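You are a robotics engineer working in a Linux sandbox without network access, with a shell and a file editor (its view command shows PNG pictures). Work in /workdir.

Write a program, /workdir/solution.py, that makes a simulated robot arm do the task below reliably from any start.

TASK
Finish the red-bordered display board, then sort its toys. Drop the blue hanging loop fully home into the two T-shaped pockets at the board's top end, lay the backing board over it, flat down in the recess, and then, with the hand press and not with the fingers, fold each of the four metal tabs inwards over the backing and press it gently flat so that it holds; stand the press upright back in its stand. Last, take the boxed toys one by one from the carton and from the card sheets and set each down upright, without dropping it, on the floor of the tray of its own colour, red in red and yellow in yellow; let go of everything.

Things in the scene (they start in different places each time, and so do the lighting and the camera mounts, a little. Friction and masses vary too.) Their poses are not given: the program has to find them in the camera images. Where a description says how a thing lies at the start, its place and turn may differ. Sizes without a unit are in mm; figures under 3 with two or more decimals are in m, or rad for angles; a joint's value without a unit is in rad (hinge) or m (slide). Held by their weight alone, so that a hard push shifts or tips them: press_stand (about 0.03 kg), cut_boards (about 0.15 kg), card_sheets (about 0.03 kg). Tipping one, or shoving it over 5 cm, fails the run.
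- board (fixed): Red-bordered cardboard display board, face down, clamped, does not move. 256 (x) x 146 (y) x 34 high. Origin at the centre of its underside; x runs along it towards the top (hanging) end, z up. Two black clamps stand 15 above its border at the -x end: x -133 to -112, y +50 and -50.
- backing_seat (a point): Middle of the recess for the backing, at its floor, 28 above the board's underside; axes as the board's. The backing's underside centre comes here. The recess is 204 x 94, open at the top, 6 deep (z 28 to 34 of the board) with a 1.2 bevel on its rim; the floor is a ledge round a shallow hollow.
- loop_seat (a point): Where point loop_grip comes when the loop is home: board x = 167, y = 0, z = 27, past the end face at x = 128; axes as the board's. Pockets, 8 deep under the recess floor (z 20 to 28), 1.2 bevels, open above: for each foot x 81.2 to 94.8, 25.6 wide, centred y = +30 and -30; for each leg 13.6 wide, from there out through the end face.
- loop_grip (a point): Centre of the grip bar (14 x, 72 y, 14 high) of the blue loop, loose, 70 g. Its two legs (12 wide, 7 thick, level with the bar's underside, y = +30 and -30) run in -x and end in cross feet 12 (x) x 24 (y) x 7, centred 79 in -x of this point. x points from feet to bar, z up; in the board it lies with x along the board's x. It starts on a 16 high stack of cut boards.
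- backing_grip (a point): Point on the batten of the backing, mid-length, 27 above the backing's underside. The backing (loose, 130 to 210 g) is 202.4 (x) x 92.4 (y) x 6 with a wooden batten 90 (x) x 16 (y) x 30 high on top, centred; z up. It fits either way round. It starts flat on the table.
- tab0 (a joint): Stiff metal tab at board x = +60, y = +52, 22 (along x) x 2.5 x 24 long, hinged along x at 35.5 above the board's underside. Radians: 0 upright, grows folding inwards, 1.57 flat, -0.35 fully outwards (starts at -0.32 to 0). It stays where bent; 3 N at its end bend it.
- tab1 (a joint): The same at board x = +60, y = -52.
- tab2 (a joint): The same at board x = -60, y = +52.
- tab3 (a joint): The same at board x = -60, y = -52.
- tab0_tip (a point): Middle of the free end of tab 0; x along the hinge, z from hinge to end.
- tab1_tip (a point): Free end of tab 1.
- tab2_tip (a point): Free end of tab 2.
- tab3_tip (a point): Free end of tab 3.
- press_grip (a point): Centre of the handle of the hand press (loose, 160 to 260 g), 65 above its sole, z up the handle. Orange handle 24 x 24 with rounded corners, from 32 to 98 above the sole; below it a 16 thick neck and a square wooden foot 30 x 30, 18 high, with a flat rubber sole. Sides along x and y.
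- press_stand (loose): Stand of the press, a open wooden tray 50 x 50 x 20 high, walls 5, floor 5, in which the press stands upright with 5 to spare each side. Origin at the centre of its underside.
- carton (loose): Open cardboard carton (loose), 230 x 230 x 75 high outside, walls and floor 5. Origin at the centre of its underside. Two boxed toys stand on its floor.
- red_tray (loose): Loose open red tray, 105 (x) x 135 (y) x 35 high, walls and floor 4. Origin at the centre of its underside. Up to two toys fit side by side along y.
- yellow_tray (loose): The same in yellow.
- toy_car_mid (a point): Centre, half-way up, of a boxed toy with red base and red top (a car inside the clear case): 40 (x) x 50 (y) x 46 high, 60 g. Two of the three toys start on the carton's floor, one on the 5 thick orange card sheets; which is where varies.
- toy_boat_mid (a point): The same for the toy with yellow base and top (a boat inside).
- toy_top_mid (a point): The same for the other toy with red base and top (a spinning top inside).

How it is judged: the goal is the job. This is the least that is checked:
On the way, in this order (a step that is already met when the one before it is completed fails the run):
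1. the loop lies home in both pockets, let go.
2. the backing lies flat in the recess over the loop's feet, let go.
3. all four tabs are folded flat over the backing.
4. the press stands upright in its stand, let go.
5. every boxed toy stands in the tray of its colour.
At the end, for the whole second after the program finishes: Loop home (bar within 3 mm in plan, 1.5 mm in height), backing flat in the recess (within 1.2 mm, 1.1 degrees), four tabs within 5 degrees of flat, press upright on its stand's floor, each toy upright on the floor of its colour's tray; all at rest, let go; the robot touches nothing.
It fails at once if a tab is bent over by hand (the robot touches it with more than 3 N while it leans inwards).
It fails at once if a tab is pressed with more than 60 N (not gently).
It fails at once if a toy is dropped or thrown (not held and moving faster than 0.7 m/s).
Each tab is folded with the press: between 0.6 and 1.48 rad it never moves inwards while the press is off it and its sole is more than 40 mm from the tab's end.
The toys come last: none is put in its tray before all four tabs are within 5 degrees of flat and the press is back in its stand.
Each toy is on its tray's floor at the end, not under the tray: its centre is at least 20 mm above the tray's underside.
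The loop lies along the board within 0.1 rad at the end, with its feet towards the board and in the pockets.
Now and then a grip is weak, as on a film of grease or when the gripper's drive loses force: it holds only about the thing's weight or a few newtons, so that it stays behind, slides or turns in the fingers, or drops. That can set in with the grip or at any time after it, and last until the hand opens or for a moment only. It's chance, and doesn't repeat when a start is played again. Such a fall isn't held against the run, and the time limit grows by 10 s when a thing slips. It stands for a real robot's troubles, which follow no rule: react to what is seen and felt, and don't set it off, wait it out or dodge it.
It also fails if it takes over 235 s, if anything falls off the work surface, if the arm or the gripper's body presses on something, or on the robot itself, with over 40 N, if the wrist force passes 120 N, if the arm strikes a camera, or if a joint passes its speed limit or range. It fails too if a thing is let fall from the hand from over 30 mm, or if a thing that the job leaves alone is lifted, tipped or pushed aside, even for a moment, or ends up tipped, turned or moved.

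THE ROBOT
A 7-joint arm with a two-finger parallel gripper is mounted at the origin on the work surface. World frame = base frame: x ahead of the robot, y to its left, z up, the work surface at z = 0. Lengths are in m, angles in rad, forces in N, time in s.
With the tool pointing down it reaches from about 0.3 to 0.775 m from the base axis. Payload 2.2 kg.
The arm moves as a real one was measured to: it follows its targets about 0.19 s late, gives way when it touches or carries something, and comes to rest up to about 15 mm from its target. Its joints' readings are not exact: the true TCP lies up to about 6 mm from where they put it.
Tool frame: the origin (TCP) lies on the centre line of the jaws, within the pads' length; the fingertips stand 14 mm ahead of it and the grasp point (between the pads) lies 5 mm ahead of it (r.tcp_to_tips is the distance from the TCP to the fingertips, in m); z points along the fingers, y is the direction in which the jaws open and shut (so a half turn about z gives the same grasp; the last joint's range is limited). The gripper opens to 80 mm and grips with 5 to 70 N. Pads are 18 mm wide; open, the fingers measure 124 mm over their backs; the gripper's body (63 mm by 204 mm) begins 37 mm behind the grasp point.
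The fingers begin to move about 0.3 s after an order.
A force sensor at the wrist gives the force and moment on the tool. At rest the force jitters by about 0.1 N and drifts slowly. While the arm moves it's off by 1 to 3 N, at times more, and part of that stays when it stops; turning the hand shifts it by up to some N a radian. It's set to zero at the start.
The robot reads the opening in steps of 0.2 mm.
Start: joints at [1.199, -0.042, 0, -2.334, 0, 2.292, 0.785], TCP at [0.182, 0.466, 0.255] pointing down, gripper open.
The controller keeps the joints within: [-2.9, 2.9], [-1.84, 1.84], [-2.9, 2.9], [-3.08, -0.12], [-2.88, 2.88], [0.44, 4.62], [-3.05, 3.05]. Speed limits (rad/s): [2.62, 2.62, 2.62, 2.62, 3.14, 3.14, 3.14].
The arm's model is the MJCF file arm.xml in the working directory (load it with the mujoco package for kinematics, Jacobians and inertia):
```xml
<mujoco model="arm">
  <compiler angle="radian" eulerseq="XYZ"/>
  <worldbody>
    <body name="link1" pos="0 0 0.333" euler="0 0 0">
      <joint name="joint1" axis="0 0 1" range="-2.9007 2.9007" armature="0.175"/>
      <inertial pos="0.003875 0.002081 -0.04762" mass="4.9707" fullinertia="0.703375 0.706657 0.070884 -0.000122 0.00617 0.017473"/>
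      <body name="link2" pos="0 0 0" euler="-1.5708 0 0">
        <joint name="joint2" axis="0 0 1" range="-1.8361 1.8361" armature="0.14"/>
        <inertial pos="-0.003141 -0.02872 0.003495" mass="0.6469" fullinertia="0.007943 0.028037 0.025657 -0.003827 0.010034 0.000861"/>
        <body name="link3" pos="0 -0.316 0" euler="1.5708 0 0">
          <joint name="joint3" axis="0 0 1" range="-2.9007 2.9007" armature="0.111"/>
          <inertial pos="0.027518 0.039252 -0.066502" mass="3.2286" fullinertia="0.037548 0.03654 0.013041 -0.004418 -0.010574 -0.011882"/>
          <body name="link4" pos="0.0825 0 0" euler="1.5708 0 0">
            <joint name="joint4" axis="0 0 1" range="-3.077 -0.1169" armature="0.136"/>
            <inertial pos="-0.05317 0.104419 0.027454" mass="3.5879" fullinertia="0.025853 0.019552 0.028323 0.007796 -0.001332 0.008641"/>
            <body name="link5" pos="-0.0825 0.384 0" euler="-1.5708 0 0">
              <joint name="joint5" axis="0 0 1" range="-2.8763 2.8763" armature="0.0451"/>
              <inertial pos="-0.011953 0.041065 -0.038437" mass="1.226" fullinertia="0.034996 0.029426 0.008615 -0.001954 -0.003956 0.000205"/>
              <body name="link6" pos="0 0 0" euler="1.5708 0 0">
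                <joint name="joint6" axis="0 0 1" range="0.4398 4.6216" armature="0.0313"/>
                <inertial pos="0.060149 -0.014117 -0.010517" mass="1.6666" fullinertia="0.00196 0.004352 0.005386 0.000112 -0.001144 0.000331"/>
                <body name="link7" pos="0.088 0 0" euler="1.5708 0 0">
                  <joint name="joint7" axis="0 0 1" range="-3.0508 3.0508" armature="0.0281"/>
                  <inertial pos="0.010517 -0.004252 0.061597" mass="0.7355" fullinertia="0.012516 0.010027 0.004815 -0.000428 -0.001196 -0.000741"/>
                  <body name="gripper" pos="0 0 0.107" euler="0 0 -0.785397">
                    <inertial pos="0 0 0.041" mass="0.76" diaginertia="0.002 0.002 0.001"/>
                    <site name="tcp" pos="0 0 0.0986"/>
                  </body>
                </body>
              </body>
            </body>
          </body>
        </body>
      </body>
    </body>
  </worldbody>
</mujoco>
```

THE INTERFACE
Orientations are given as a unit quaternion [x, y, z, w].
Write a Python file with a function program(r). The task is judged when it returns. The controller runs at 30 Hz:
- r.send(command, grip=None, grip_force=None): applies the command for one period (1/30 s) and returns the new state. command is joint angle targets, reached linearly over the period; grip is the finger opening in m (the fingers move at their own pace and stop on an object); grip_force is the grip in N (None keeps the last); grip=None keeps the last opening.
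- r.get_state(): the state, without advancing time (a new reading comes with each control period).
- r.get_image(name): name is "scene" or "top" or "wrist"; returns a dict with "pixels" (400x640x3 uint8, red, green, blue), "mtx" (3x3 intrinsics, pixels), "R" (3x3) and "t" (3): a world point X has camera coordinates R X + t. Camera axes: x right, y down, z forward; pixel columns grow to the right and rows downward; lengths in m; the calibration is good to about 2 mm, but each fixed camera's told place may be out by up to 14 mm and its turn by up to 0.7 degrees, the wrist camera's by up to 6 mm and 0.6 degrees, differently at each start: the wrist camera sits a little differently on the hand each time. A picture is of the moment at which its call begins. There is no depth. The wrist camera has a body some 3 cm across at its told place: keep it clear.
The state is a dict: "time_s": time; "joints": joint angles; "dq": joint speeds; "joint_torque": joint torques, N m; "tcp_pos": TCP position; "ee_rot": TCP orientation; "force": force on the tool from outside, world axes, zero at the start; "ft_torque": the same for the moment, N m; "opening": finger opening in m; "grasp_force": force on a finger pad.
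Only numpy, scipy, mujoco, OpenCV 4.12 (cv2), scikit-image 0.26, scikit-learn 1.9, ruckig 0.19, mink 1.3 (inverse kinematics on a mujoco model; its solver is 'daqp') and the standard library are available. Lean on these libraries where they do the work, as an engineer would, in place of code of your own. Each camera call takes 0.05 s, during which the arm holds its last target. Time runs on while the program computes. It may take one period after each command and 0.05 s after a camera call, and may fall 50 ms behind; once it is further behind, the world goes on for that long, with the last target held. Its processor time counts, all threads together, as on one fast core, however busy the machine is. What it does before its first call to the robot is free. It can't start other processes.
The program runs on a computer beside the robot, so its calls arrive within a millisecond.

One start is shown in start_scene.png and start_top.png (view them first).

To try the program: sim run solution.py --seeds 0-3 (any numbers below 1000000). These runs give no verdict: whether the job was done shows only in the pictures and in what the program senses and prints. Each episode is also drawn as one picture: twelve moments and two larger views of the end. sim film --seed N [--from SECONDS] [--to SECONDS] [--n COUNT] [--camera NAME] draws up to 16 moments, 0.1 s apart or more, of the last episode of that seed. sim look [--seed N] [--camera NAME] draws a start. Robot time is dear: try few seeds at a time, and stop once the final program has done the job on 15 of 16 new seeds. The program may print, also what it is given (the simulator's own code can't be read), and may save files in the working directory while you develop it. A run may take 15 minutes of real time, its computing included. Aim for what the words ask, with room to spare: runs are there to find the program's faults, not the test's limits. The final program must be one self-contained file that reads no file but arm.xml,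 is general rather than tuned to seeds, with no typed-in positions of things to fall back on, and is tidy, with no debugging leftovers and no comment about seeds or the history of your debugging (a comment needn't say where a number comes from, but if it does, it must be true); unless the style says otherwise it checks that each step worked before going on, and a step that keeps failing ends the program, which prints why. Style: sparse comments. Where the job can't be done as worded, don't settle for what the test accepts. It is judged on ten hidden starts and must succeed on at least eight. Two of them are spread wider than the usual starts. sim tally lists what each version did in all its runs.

View /workdir/start_scene.png

View /workdir/start_top.png

```bash
cd /workdir; ls -la; sim --help; nproc; free -g; python -V
```

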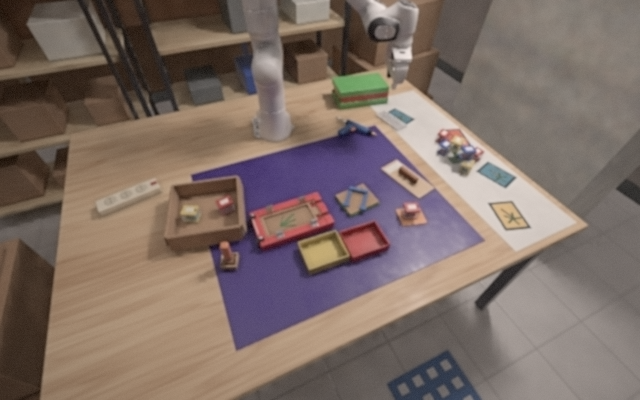

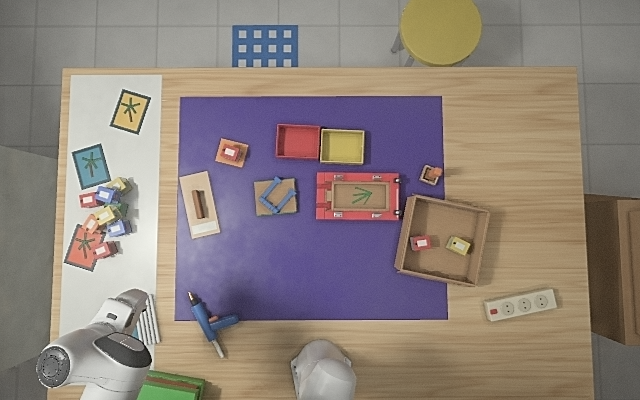

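```text
total 696
drwxr-xr-x  3 agent agent   4096 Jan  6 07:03 .
drwxr-xr-x 23 root  root    4096 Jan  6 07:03 ..
-rw-r--r--  1 agent agent   2538 Jan  1  1970 arm.xml
drwxr-xr-x  2 agent agent   4096 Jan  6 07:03 pics
-rw-r--r--  1 agent agent 330763 Jan  1  1970 start_scene.png
-rw-r--r--  1 agent agent 361845 Jan  1  1970 start_top.png
usage: sim [-h] {run,look,film,tally} ...

positional arguments:
  {run,look,film,tally}

options:
  -h, --help            show this help message and exit
4
               total        used        free      shared  buff/cache   available
Mem:               7           0           6           0           0           7
Swap:              0           0           0
Python 3.13.15
```

```bash
cd /workdir; for c in run look film tally; do sim $c --help; done; ls pics; for s in 0 1 2 3 4 5; do sim look --seed $s --camera top; done; sim look --seed 0 --camera wrist; ls pics; pip list 2>/dev/null
```

```text
usage: sim run [-h] [--seeds SEEDS] [--film] program

positional arguments:
  program

options:
  -h, --help     show this help message and exit
  --seeds SEEDS
  --film
usage: sim look [-h] [--seed SEED] [--camera CAMERA]

options:
  -h, --help       show this help message and exit
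  --seed SEED
  --camera CAMERA
usage: sim film [-h] [--seed SEED] [--from START] [--to STOP] [--n N]
                [--camera CAMERA]

options:
  -h, --help       show this help message and exit
  --seed SEED
  --from START
  --to STOP
  --n N
  --camera CAMERA
usage: sim tally [-h] [program]

positional arguments:
  program

options:
  -h, --help  show this help message and exit
picture: /workdir/pics/look_1.png
picture: /workdir/pics/look_2.png
picture: /workdir/pics/look_3.png
picture: /workdir/pics/look_4.png
picture: /workdir/pics/look_5.png
picture: /workdir/pics/look_6.png
picture: /workdir/pics/look_7.png
look_1.png
look_2.png
look_3.png
look_4.png
look_5.png
look_6.png
look_7.png
```

```bash
cd /workdir; python -c "
import cv2,numpy as np
ims=[cv2.imread(f'pics/look_{i}.png') for i in range(1,8)]
print([i.shape for i in ims])
cv2.imwrite('m.png',np.vstack([np.hstack(ims[0:2]),np.hstack(ims[2:4]),np.hstack(ims[4:6])]))
"
```

View /workdir/m.png

View /workdir/pics/look_7.png

```text
[(400, 640, 3), (400, 640, 3), (400, 640, 3), (400, 640, 3), (400, 640, 3), (400, 640, 3), (400, 640, 3)]
```

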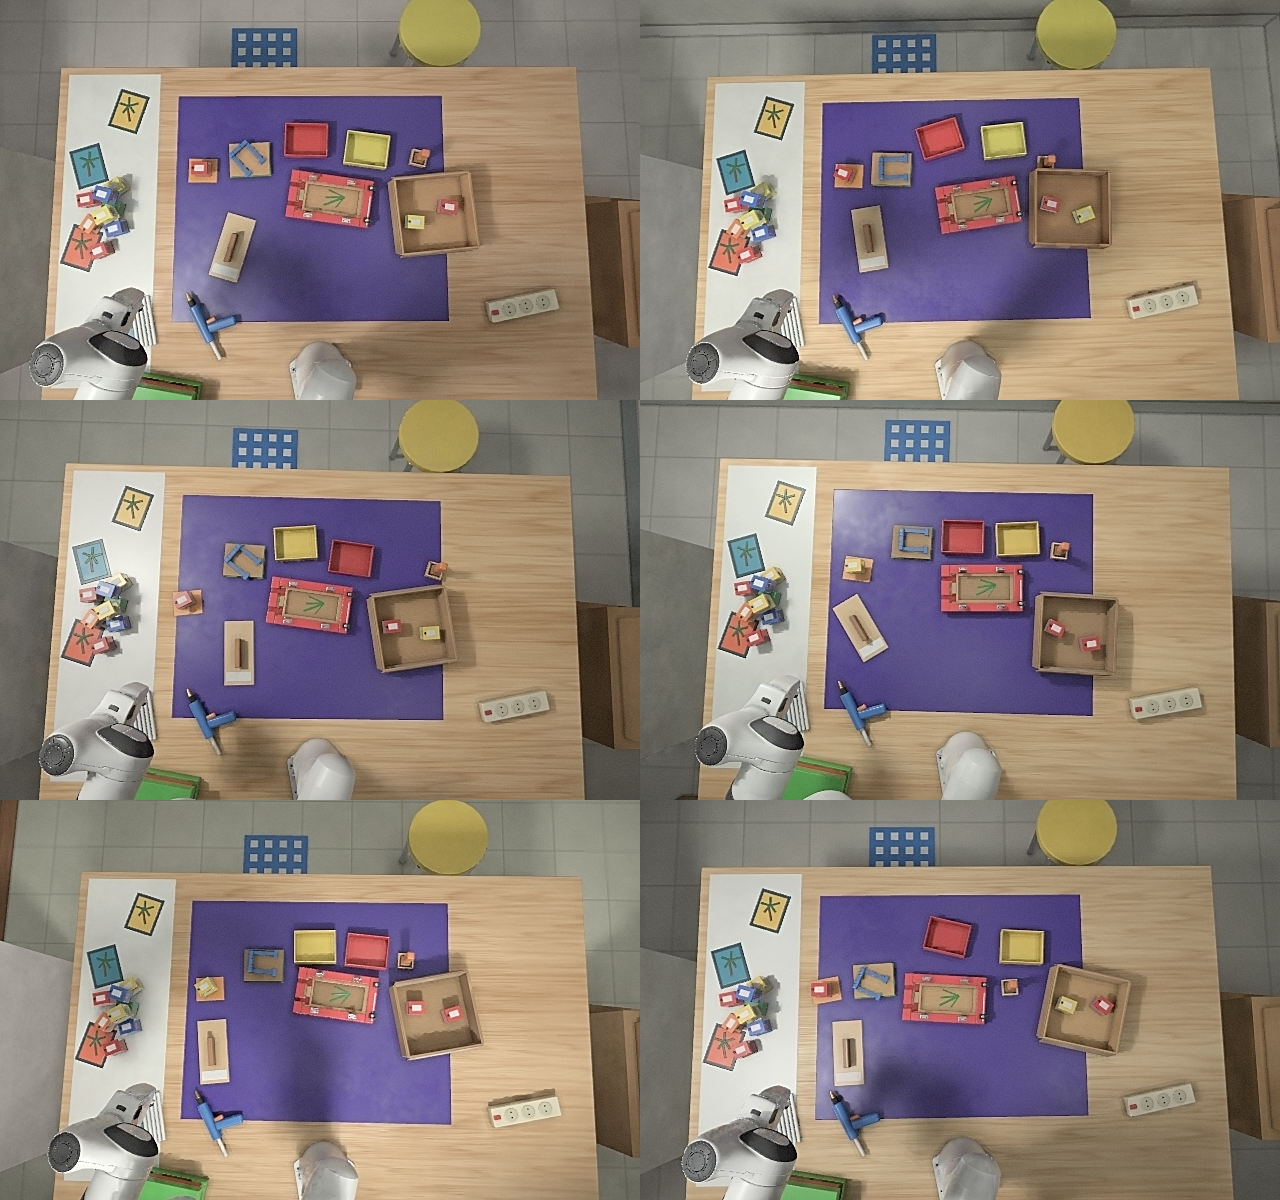

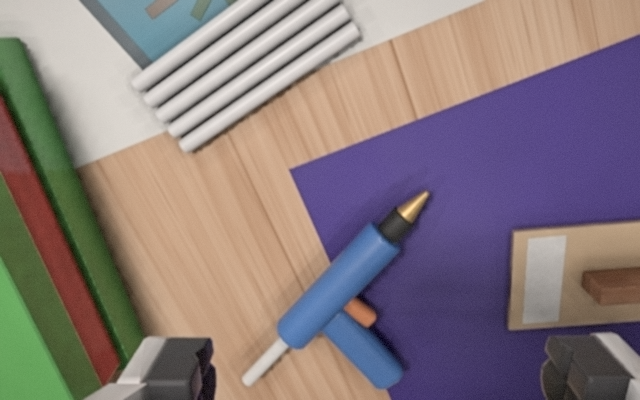

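```bash
mkdir -p /workdir/dev /workdir/data; cd /workdir; cat > dev/ex1.py <<'E'
import numpy as np, mujoco, pickle, time
from scipy.spatial.transform import Rotation as Ro
m=mujoco.MjModel.from_xml_path('arm.xml'); d=mujoco.MjData(m)
def fk(q):
    d.qpos[:]=q; mujoco.mj_kinematics(m,d); mujoco.mj_comPos(m,d)
    return d.site_xpos[0].copy(), d.site_xmat[0].reshape(3,3).copy()
def ik(p,R,q):
    q=q.copy()
    for i in range(50):
        p0,R0=fk(q); e=np.r_[p-p0,Ro.from_matrix(R@R0.T).as_rotvec()]
        if np.abs(e).max()<1e-6: break
        J=np.zeros((6,7)); mujoco.mj_jacSite(m,d,J[:3],J[3:],0); J[:,2]=0
        q+=np.clip(np.linalg.lstsq(J,e,rcond=None)[0],-.3,.3)
    return q
def down(y): return Ro.from_euler('z',y).as_matrix()@np.diag([1,-1,-1.])
def program(r):
    log=[];ims=[]
    s=r.get_state(); print(s, r.tcp_to_tips, dir(r))
    def snap(n):
        im=r.get_image(n); im['s']=r.get_state(); im['n']=n; ims.append(im); return im
    for n in ['top','scene','wrist']:
        im=snap(n); print(n,im['mtx'],im['R'],-im['R'].T@im['t'])
    p,R=fk(s['joints']); print(p,R); print('cam in tool',R.T@(-im['R'].T@im['t']-p),R.T@im['R'].T)
    q=np.array(s['joints'])
    def go(p,y,T=1.5,hold=1.0,grip=None):
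        nonlocal q
        q1=ik(np.array(p),down(y),q); n=int(T*30)
        for i in range(1,n+int(hold*30)+1):
            u=min(1,i/n); u=u**3*(10-15*u+6*u*u); c=q+(q1-q)*u
            s=r.send(c,grip=grip); log.append((c,s))
        q=q1; print(np.round(p,3),np.round((s['tcp_pos']-p)*1e3,1),np.round((s['joints']-q1)*1e3,1),np.round(s['force'],1))
    for p,y in [((.35,.25,.25),0),((.5,.25,.2),0),((.5,.25,.12),0),((.45,0,.25),0),((.45,0,.15),0),((.45,0,.15),1.57),((.45,0,.15),-1.57),((.55,-.25,.2),0),((.4,-.3,.2),0),((.6,0,.2),0)]:
        go(p,y,2.5 if y<0 else 1.8); snap('wrist'); snap('top'); snap('scene')
    for g in [.05,.024,.014,0]:
        go((.6,0,.2),0,.1,1,g); snap('wrist')
    for dx in [1,2,3,4,6,8,6,4,2,0,-2,-4]:
        go((.6+dx*1e-3,0,.2),0,.2,.8)
    pickle.dump((log,ims),open('data/ex1.pkl','wb'))
E
time sim run dev/ex1.py --seeds 0
```

```text
seed 0: ran (48.25 s)
  peaks (forces smoothed over 0.04 s; joint_speed as a share of its limit): {'wrist_N': 1.16, 'joint_speed': 0.65}
  printed:
    {'time_s': 0.0, 'joints': array([ 1.19881970e+00, -4.29193259e-02,  1.46768526e-04, -2.33354957e+00,
           -3.68786586e-07,  2.29249254e+00,  7.85445893e-01]), 'dq': array([-6.44734739e-04, -5.29329933e-04, -4.19671655e-04,  6.28196596e-05,
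            5.64746492e-04,  1.34438153e-03,  1.27452502e-04]), 'joint_torque': array([-1.51750104e-02, -2.64158142e+01, -2.59456845e-02,  2.05331411e+01,
            4.70181913e-01,  2.19209393e+00, -2.80501868e-05]), 'tcp_pos': array([0.18179642, 0.46617915, 0.25569024]), 'ee_rot': array([ 8.25640694e-01,  5.64195514e-01,  7.70624280e-04, -5.22674089e-04]), 'force': array([0., 0., 0.]), 'ft_torque': array([-0.00300176, -0.00194165, -0.00451512]), 'grasp_force': 0.0, 'opening': 0.0805} 0.0136 ['Unreachable', '__class__', '__delattr__', '__dict__', '__dir__', '__doc__', '__eq__', '__format__', '__ge__', '__getattribute__', '__getstate__', '__gt__', '__hash__', '__init__', '__init_subclass__', '__le__', '__lt__', '__module__', '__ne__', '__new__', '__reduce__', '__reduce_ex__', '__repr__', '__setattr__', '__sizeof__', '__str__', '__subclasshook__', '__weakref__', 'get_image', 'get_state', 'send', 'tcp_to_tips']
    top [[379.12098878   0.         323.68245723]
     [  0.         379.12098878 197.6002019 ]
     [  0.           0.           1.        ]] [[-0.01303433 -0.99991403  0.00143045]
     [-0.99619518  0.01286255 -0.0861958 ]
     [ 0.08616999 -0.00254852 -0.99627719]] [ 0.41874028 -0.00873837  1.21017937]
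    scene [[316.39842277   0.         317.93089049]
     [  0.         316.39842277 193.03549867]
     [  0.           0.           1.        ]] [[ 0.44507983  0.89546749  0.00647485]
     [ 0.67529726 -0.33088106 -0.65915957]
     [-0.58811356  0.29775107 -0.75197523]] [ 1.15798886 -0.32981431  0.91874619]
    wrist [[446.92788883   0.         333.54685381]
     [  0.         446.92788883 196.10704754]
     [  0.           0.           1.        ]] [[ 9.31425857e-01 -3.63930319e-01  7.71922752e-04]
     [-3.44833413e-01 -8.81868103e-01  3.21556474e-01]
     [-1.16343416e-01 -2.99772199e-01 -9.46890088e-01]] [0.1989128  0.53402291 0.3350642 ]
    [0.18179315 0.46618043 0.25569024] [[ 3.63365375e-01  9.31646471e-01  6.75898153e-04]
     [ 9.31644855e-01 -3.63366004e-01  1.73531438e-03]
     [ 1.86229793e-03 -8.56122734e-07 -9.99998266e-01]]
    cam in tool [ 0.0695736  -0.00870226 -0.07924452] [[-6.04465805e-04 -9.46289570e-01 -3.23319788e-01]
     [ 9.99999518e-01 -8.22218806e-04  5.36903627e-04]
     [-7.73905912e-04 -3.23319307e-01  9.46289610e-01]]
    [0.35 0.25 0.25] [4.5 1.1 0.7] [  4.4  21.2  -8.9  29.3  -0.  -28.7 -17.3] [ 0.7 -0.6 -0.5]
    [0.5  0.25 0.2 ] [-3.7 -2.1  3.4] [  8.2 -13.1  -8.5  -5.8   0.1 -16.9  12.9] [ 0.7 -1.  -0. ]
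    [0.5  0.25 0.12] [ 0.9 -0.   4.6] [  8.2  -4.4  -8.4  12.9   0.1 -30.5  12.9] [ 1.1 -0.8 -0.1]
    [0.45 0.   0.25] [ 8.8  1.4 -0.9] [ 9.6 22.1 -6.9 18.3 -0.  15.6 14.3] [ 1.  -0.8 -0.2]
    [0.45 0.   0.15] [1.7 1.2 4.4] [  9.6  -4.2  -6.9  14.4   0.1 -29.9  14.2] [ 0.7 -0.9  0.1]
    [0.45 0.   0.15] [2.1 1.2 4.6] [  9.7  -4.3  -6.8  14.4   0.1 -28.2  14.7] [-0.3 -0.  -0.1]
    [0.45 0.   0.15] [1.8 0.  4.4] [  6.9  -4.2  -6.8  14.    0.  -28.2 -14.7] [ 0.2 -2.4 -0.2]
    [ 0.55 -0.25  0.2 ] [0.1 1.6 2.5] [  7.2 -13.8  -4.7 -19.4   0.1  27.2  14.5] [ 0.9 -1.2 -0.1]
    [ 0.4 -0.3  0.2] [ 5.7 -1.   0.2] [ 10.   18.5  -4.7  29.5   0.  -26.2  16.2] [ 1.  -1.3 -0.4]
    [0.6 0.  0.2] [-0.5  0.1  2.3] [-12.2 -13.2  12.2 -18.7   0.   26.3 -14.2] [ 0.8 -0.8 -0.4]
    [0.6 0.  0.2] [-0.5  0.2  2.3] [-12.2 -13.3  12.2 -18.7   0.1  26.3 -14.2] [ 1.  -0.9  0. ]
    [0.6 0.  0.2] [-0.5  0.1  2.3] [-12.3 -13.2  12.2 -18.7   0.1  26.2 -14.3] [ 0.7 -0.7  0.1]
    [0.6 0.  0.2] [-0.5  0.1  2.3] [-12.2 -13.2  12.2 -18.7   0.1  26.3 -14.3] [ 1. -1.  0.]
    [0.6 0.  0.2] [-0.5  0.1  2.4] [-12.3 -13.2  12.2 -18.7   0.1  26.3 -14.2] [ 0.6 -1.1 -0. ]
    [0.601 0.    0.2  ] [-0.7  0.2  2.5] [-12.2 -13.9  12.3 -19.3   0.1  26.3 -14.3] [ 0.8 -0.8  0.1]
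    [0.602 0.    0.2  ] [-0.7  0.1  2.5] [-12.2 -13.9  12.2 -19.3   0.1  26.3 -14.3] [ 1.  -0.7  0.2]
    [0.603 0.    0.2  ] [-0.7  0.2  2.5] [-12.2 -13.9  12.2 -19.4   0.1  26.3 -14.3] [ 0.9 -1.   0.3]
    [0.604 0.    0.2  ] [-0.7  0.1  2.5] [-12.2 -13.9  12.2 -19.4   0.1  26.3 -14.3] [ 1.1 -0.9  0.1]
    [0.606 0.    0.2  ] [-0.7  0.1  2.4] [-12.2 -13.9  12.2 -19.5   0.1  26.3 -14.2] [ 0.9 -0.8  0.2]
    [0.608 0.    0.2  ] [-0.7  0.1  2.5] [-12.3 -13.9  12.2 -19.5   0.1  26.3 -14.2] [ 0.6 -0.7 -0. ]
    [0.606 0.    0.2  ] [1.3 0.1 2.5] [-12.2  -8.7  12.2 -11.4   0.   23.2 -14.3] [ 0.9 -0.7  0. ]
    [0.604 0.    0.2  ] [3.2 0.1 2.5] [-12.3  -3.4  12.2  -3.3   0.2  20.  -14.3] [ 1.1 -0.6  0.4]
    [0.602 0.    0.2  ] [5.1 0.1 2.4] [-12.2   1.9  12.2   4.7   0.1  17.  -14.2] [ 0.8 -0.5  0.1]
    [0.6 0.  0.2] [6.5 0.1 1.8] [-12.3   7.1  12.2  11.3   0.1  14.2 -14.3] [ 0.8 -0.7  0. ]
    [0.598 0.    0.2  ] [7.3 0.1 0.5] [-12.2  12.4  12.2  16.2   0.1  11.4 -14.3] [ 0.7 -0.9 -0.1]
    [0.596 0.    0.2  ] [ 8.1  0.2 -0.8] [-12.2  17.6  12.2  21.1   0.1   8.7 -14.2] [ 0.7 -0.9 -0.3]
seed 0 drawn, picture: /workdir/pics/film_1_0.png
1 run

real	0m28.060s
user	0m0.024s
sys	0m0.004s
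```

```bash
cd /workdir; cat > dev/v1.py <<'E'
import pickle,cv2,numpy as np
log,ims=pickle.load(open('data/ex1.pkl','rb'))
w=[cv2.cvtColor(i['pixels'],cv2.COLOR_RGB2BGR) for i in ims if i['n']=='wrist'][1:]
def mos(L,n,f):
    L=L+[np.zeros_like(L[0])]*(-len(L)%n)
    cv2.imwrite(f,np.vstack([np.hstack(L[i:i+n]) for i in range(0,len(L),n)]))
mos(w[:6],2,'m.png'); mos(w[6:],2,'m2.png')
E
python dev/v1.py; python -c "import matplotlib"
```

View /workdir/m.png

View /workdir/m2.png

```text
Traceback (most recent call last):
  File "<string>", line 1, in <module>
    import matplotlib
ModuleNotFoundError: No module named 'matplotlib'
```

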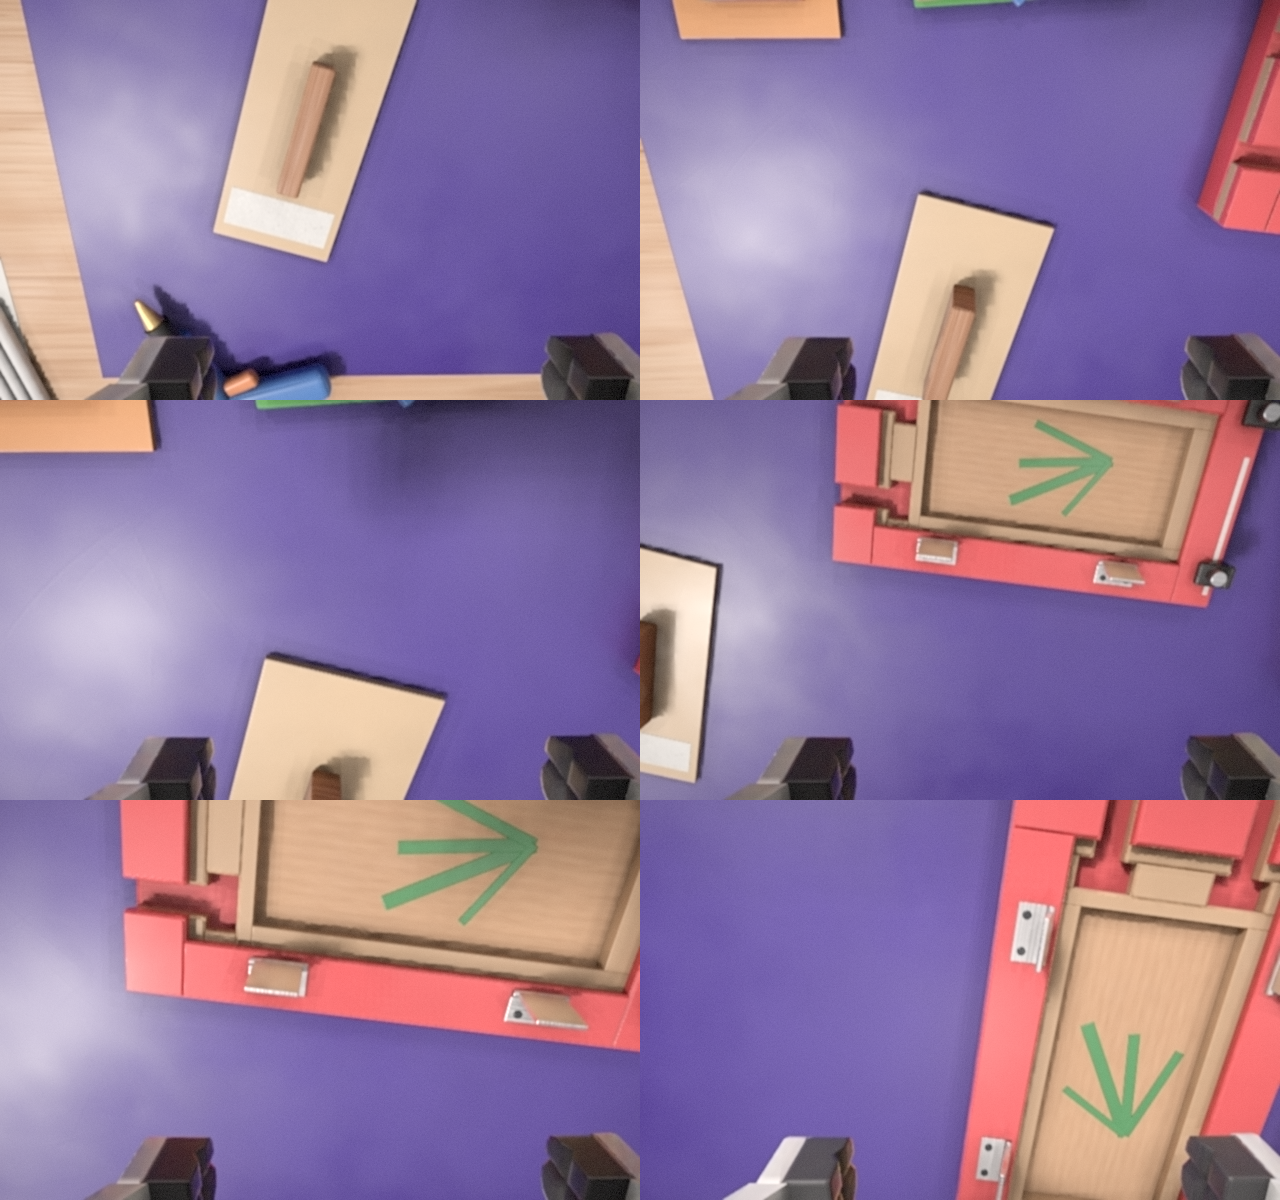

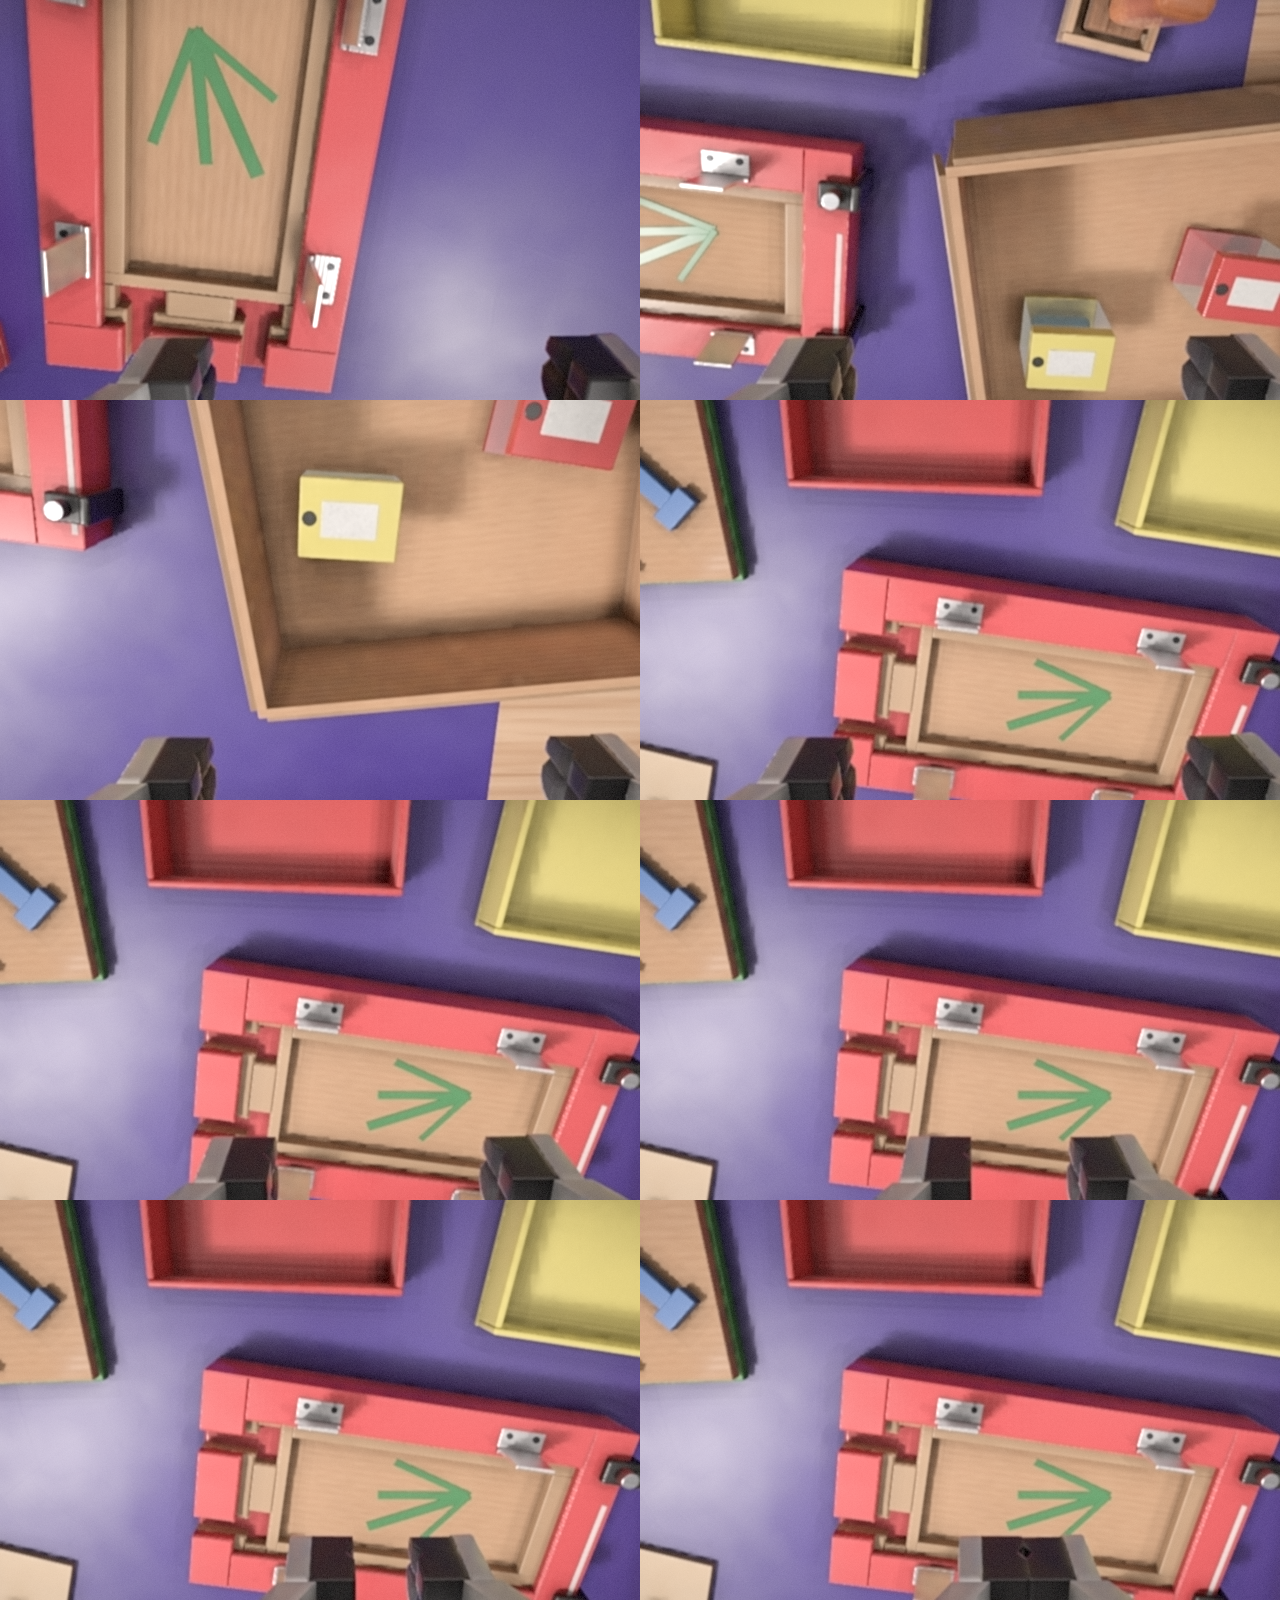

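```bash
cd /workdir; cat > dev/plot.py <<'E'
import cv2,numpy as np
COL=[(200,0,0),(0,0,220),(0,150,0),(0,140,220),(160,0,160),(120,120,0),(0,0,0)]
def plot(t,rows,f='m.png',W=1400,H=170):
    out=[]
    for name,ys in rows:
        im=np.full((H,W,3),255,np.uint8); ys=[np.asarray(y,float) for y in ys]
        lo=min(np.nanmin(y) for y in ys);hi=max(np.nanmax(y) for y in ys)+1e-9
        X=lambda t_:((t_-t[0])/(t[-1]-t[0])*(W-1)); Y=lambda y:(H-8-(y-lo)/(hi-lo)*(H-16))
        st=max(1,int((t[-1]-t[0])/25))
        for s in np.arange(np.ceil(t[0]),t[-1],st): cv2.line(im,(int(X(s)),0),(int(X(s)),H),(225,)*3); cv2.putText(im,'%d'%s,(int(X(s)),H-2),0,.35,(90,)*3)
        if lo<0<hi: cv2.line(im,(0,int(Y(0))),(W,int(Y(0))),(180,)*3)
        for y,c in zip(ys,COL): cv2.polylines(im,[(np.c_[X(t),Y(np.nan_to_num(y))]*16).astype(np.int32)],False,c,1,cv2.LINE_AA,4)
        cv2.putText(im,f'{name} [{lo:.4g},{hi:.4g}]',(5,14),0,.5,(0,0,0)); im[-1]=0; out.append(im)
    cv2.imwrite(f,np.vstack(out))
def mos(L,n,f='m.png'):
    L=list(L)+[np.zeros_like(L[0])]*(-len(L)%n)
    cv2.imwrite(f,np.vstack([np.hstack(L[i:i+n]) for i in range(0,len(L),n)]))
E
cat > dev/a1.py <<'E'
import pickle,numpy as np,mujoco
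from plot import *
np.set_printoptions(precision=3,suppress=True,linewidth=160)
log,ims=pickle.load(open('data/ex1.pkl','rb'))
C=np.array([c for c,s in log]);g=lambda k:np.array([s[k] for c,s in log])
t,Q,DQ,T=g('time_s'),g('joints'),g('dq'),g('joint_torque')
m=mujoco.MjModel.from_xml_path('arm.xml'); d=mujoco.MjData(m)
G=[]
for q,dq in zip(Q,DQ):
    d.qpos[:]=q;d.qvel[:]=dq;mujoco.mj_forward(m,d);G.append(d.qfrc_bias.copy())
T=T-np.array(G)
n=500
plot(t[:n],[(f'j{j+1} err, dq*.19, tau/40',[(C-Q)[:n,j],DQ[:n,j]*.19,T[:n,j]/40]) for j in range(7)])
for j in range(7):
  for k in range(0,5):
    A=np.c_[np.roll(C,k,0)[:,j]-Q[:,j],DQ[:,j],np.ones(len(t))][10:]
    x,res,_,_=np.linalg.lstsq(A,T[10:,j],rcond=None); print(j,k,x,np.sqrt(res/len(t)))
print(Q[-20:].std(0), g('tcp_pos')[-10:].std(0))
for i in ims:
    if i['n']=='wrist':
        from scipy.spatial.transform import Rotation as Ro
        R=Ro.from_quat(i['s']['ee_rot']).as_matrix();p=i['s']['tcp_pos']
        print(1e3*R.T@(-i['R'].T@i['t']-p),Ro.from_matrix(R.T@i['R'].T).as_rotvec()*57.3,i['s']['opening'])
E
python dev/a1.py
```

View /workdir/m.png

```text
0 0 [46.184 -7.532 -0.111] [0.282]
0 1 [46.312 -6.104 -0.112] [0.331]
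0 2 [44.656 -4.4   -0.111] [0.378]
0 3 [42.109 -2.689 -0.109] [0.415]
0 4 [39.692 -1.138 -0.106] [0.44]
1 0 [46.196 -9.86   0.666] [0.319]
1 1 [51.008 -9.749  0.658] [0.291]
1 2 [54.399 -8.973  0.653] [0.286]
1 3 [55.973 -7.582  0.65 ] [0.304]
1 4 [55.859 -5.768  0.65 ] [0.338]
2 0 [49.75  61.982 -0.181] [0.376]
2 1 [49.75  61.982 -0.181] [0.376]
2 2 [49.75  61.982 -0.181] [0.376]
2 3 [49.75  61.982 -0.181] [0.376]
2 4 [49.75  61.982 -0.181] [0.376]
3 0 [32.407 -6.704 -0.723] [0.314]
3 1 [33.75  -6.061 -0.718] [0.311]
3 2 [34.2   -5.096 -0.717] [0.32]
3 3 [33.9   -3.925 -0.718] [0.338]
3 4 [33.122 -2.67  -0.721] [0.359]
4 0 [-373.269  -44.842   -0.015] [0.127]
4 1 [-371.95   -44.821   -0.015] [0.127]
4 2 [-370.614  -44.799   -0.015] [0.127]
4 3 [-369.239  -44.776   -0.014] [0.127]
4 4 [-367.81   -44.751   -0.014] [0.127]
5 0 [29.5   -4.519 -0.294] [0.206]
5 1 [29.943 -3.729 -0.294] [0.183]
5 2 [30.212 -2.839 -0.294] [0.167]
5 3 [30.343 -1.875 -0.294] [0.158]
5 4 [30.371 -0.862 -0.294] [0.154]
6 0 [ 9.764 -1.818 -0.004] [0.237]
6 1 [12.216 -1.956 -0.014] [0.222]
6 2 [13.391 -1.733 -0.018] [0.218]
6 3 [13.059 -1.248 -0.017] [0.224]
6 4 [12.069 -0.725 -0.013] [0.234]
[0. 0. 0. 0. 0. 0. 0.] [0. 0. 0.]
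[ 69.567  -8.711 -79.246] [-14.838 -14.779  89.163] 0.0805
[ 69.548  -8.721 -79.224] [-14.842 -14.777  89.159] 0.0805
[ 69.578  -8.698 -79.258] [-14.836 -14.778  89.165] 0.0805
[ 69.573  -8.692 -79.251] [-14.838 -14.777  89.163] 0.0805
[ 69.568  -8.765 -79.251] [-14.84  -14.775  89.156] 0.0805
[ 69.564  -8.744 -79.239] [-14.838 -14.779  89.16 ] 0.0805
[ 69.57   -8.688 -79.258] [-14.839 -14.776  89.163] 0.0805
[ 69.553  -8.719 -79.26 ] [-14.836 -14.78   89.161] 0.0805
[ 69.561  -8.682 -79.247] [-14.836 -14.78   89.168] 0.0805
[ 69.583  -8.729 -79.24 ] [-14.836 -14.778  89.162] 0.0805
[ 69.556  -8.725 -79.202] [-14.841 -14.781  89.16 ] 0.0805
[ 69.572  -8.75  -79.252] [-14.835 -14.779  89.16 ] 0.05
[ 69.561  -8.734 -79.226] [-14.839 -14.782  89.16 ] 0.024
[ 69.577  -8.71  -79.246] [-14.838 -14.777  89.161] 0.014
[ 69.553  -8.701 -79.235] [-14.84  -14.78   89.162] 0.0005
```

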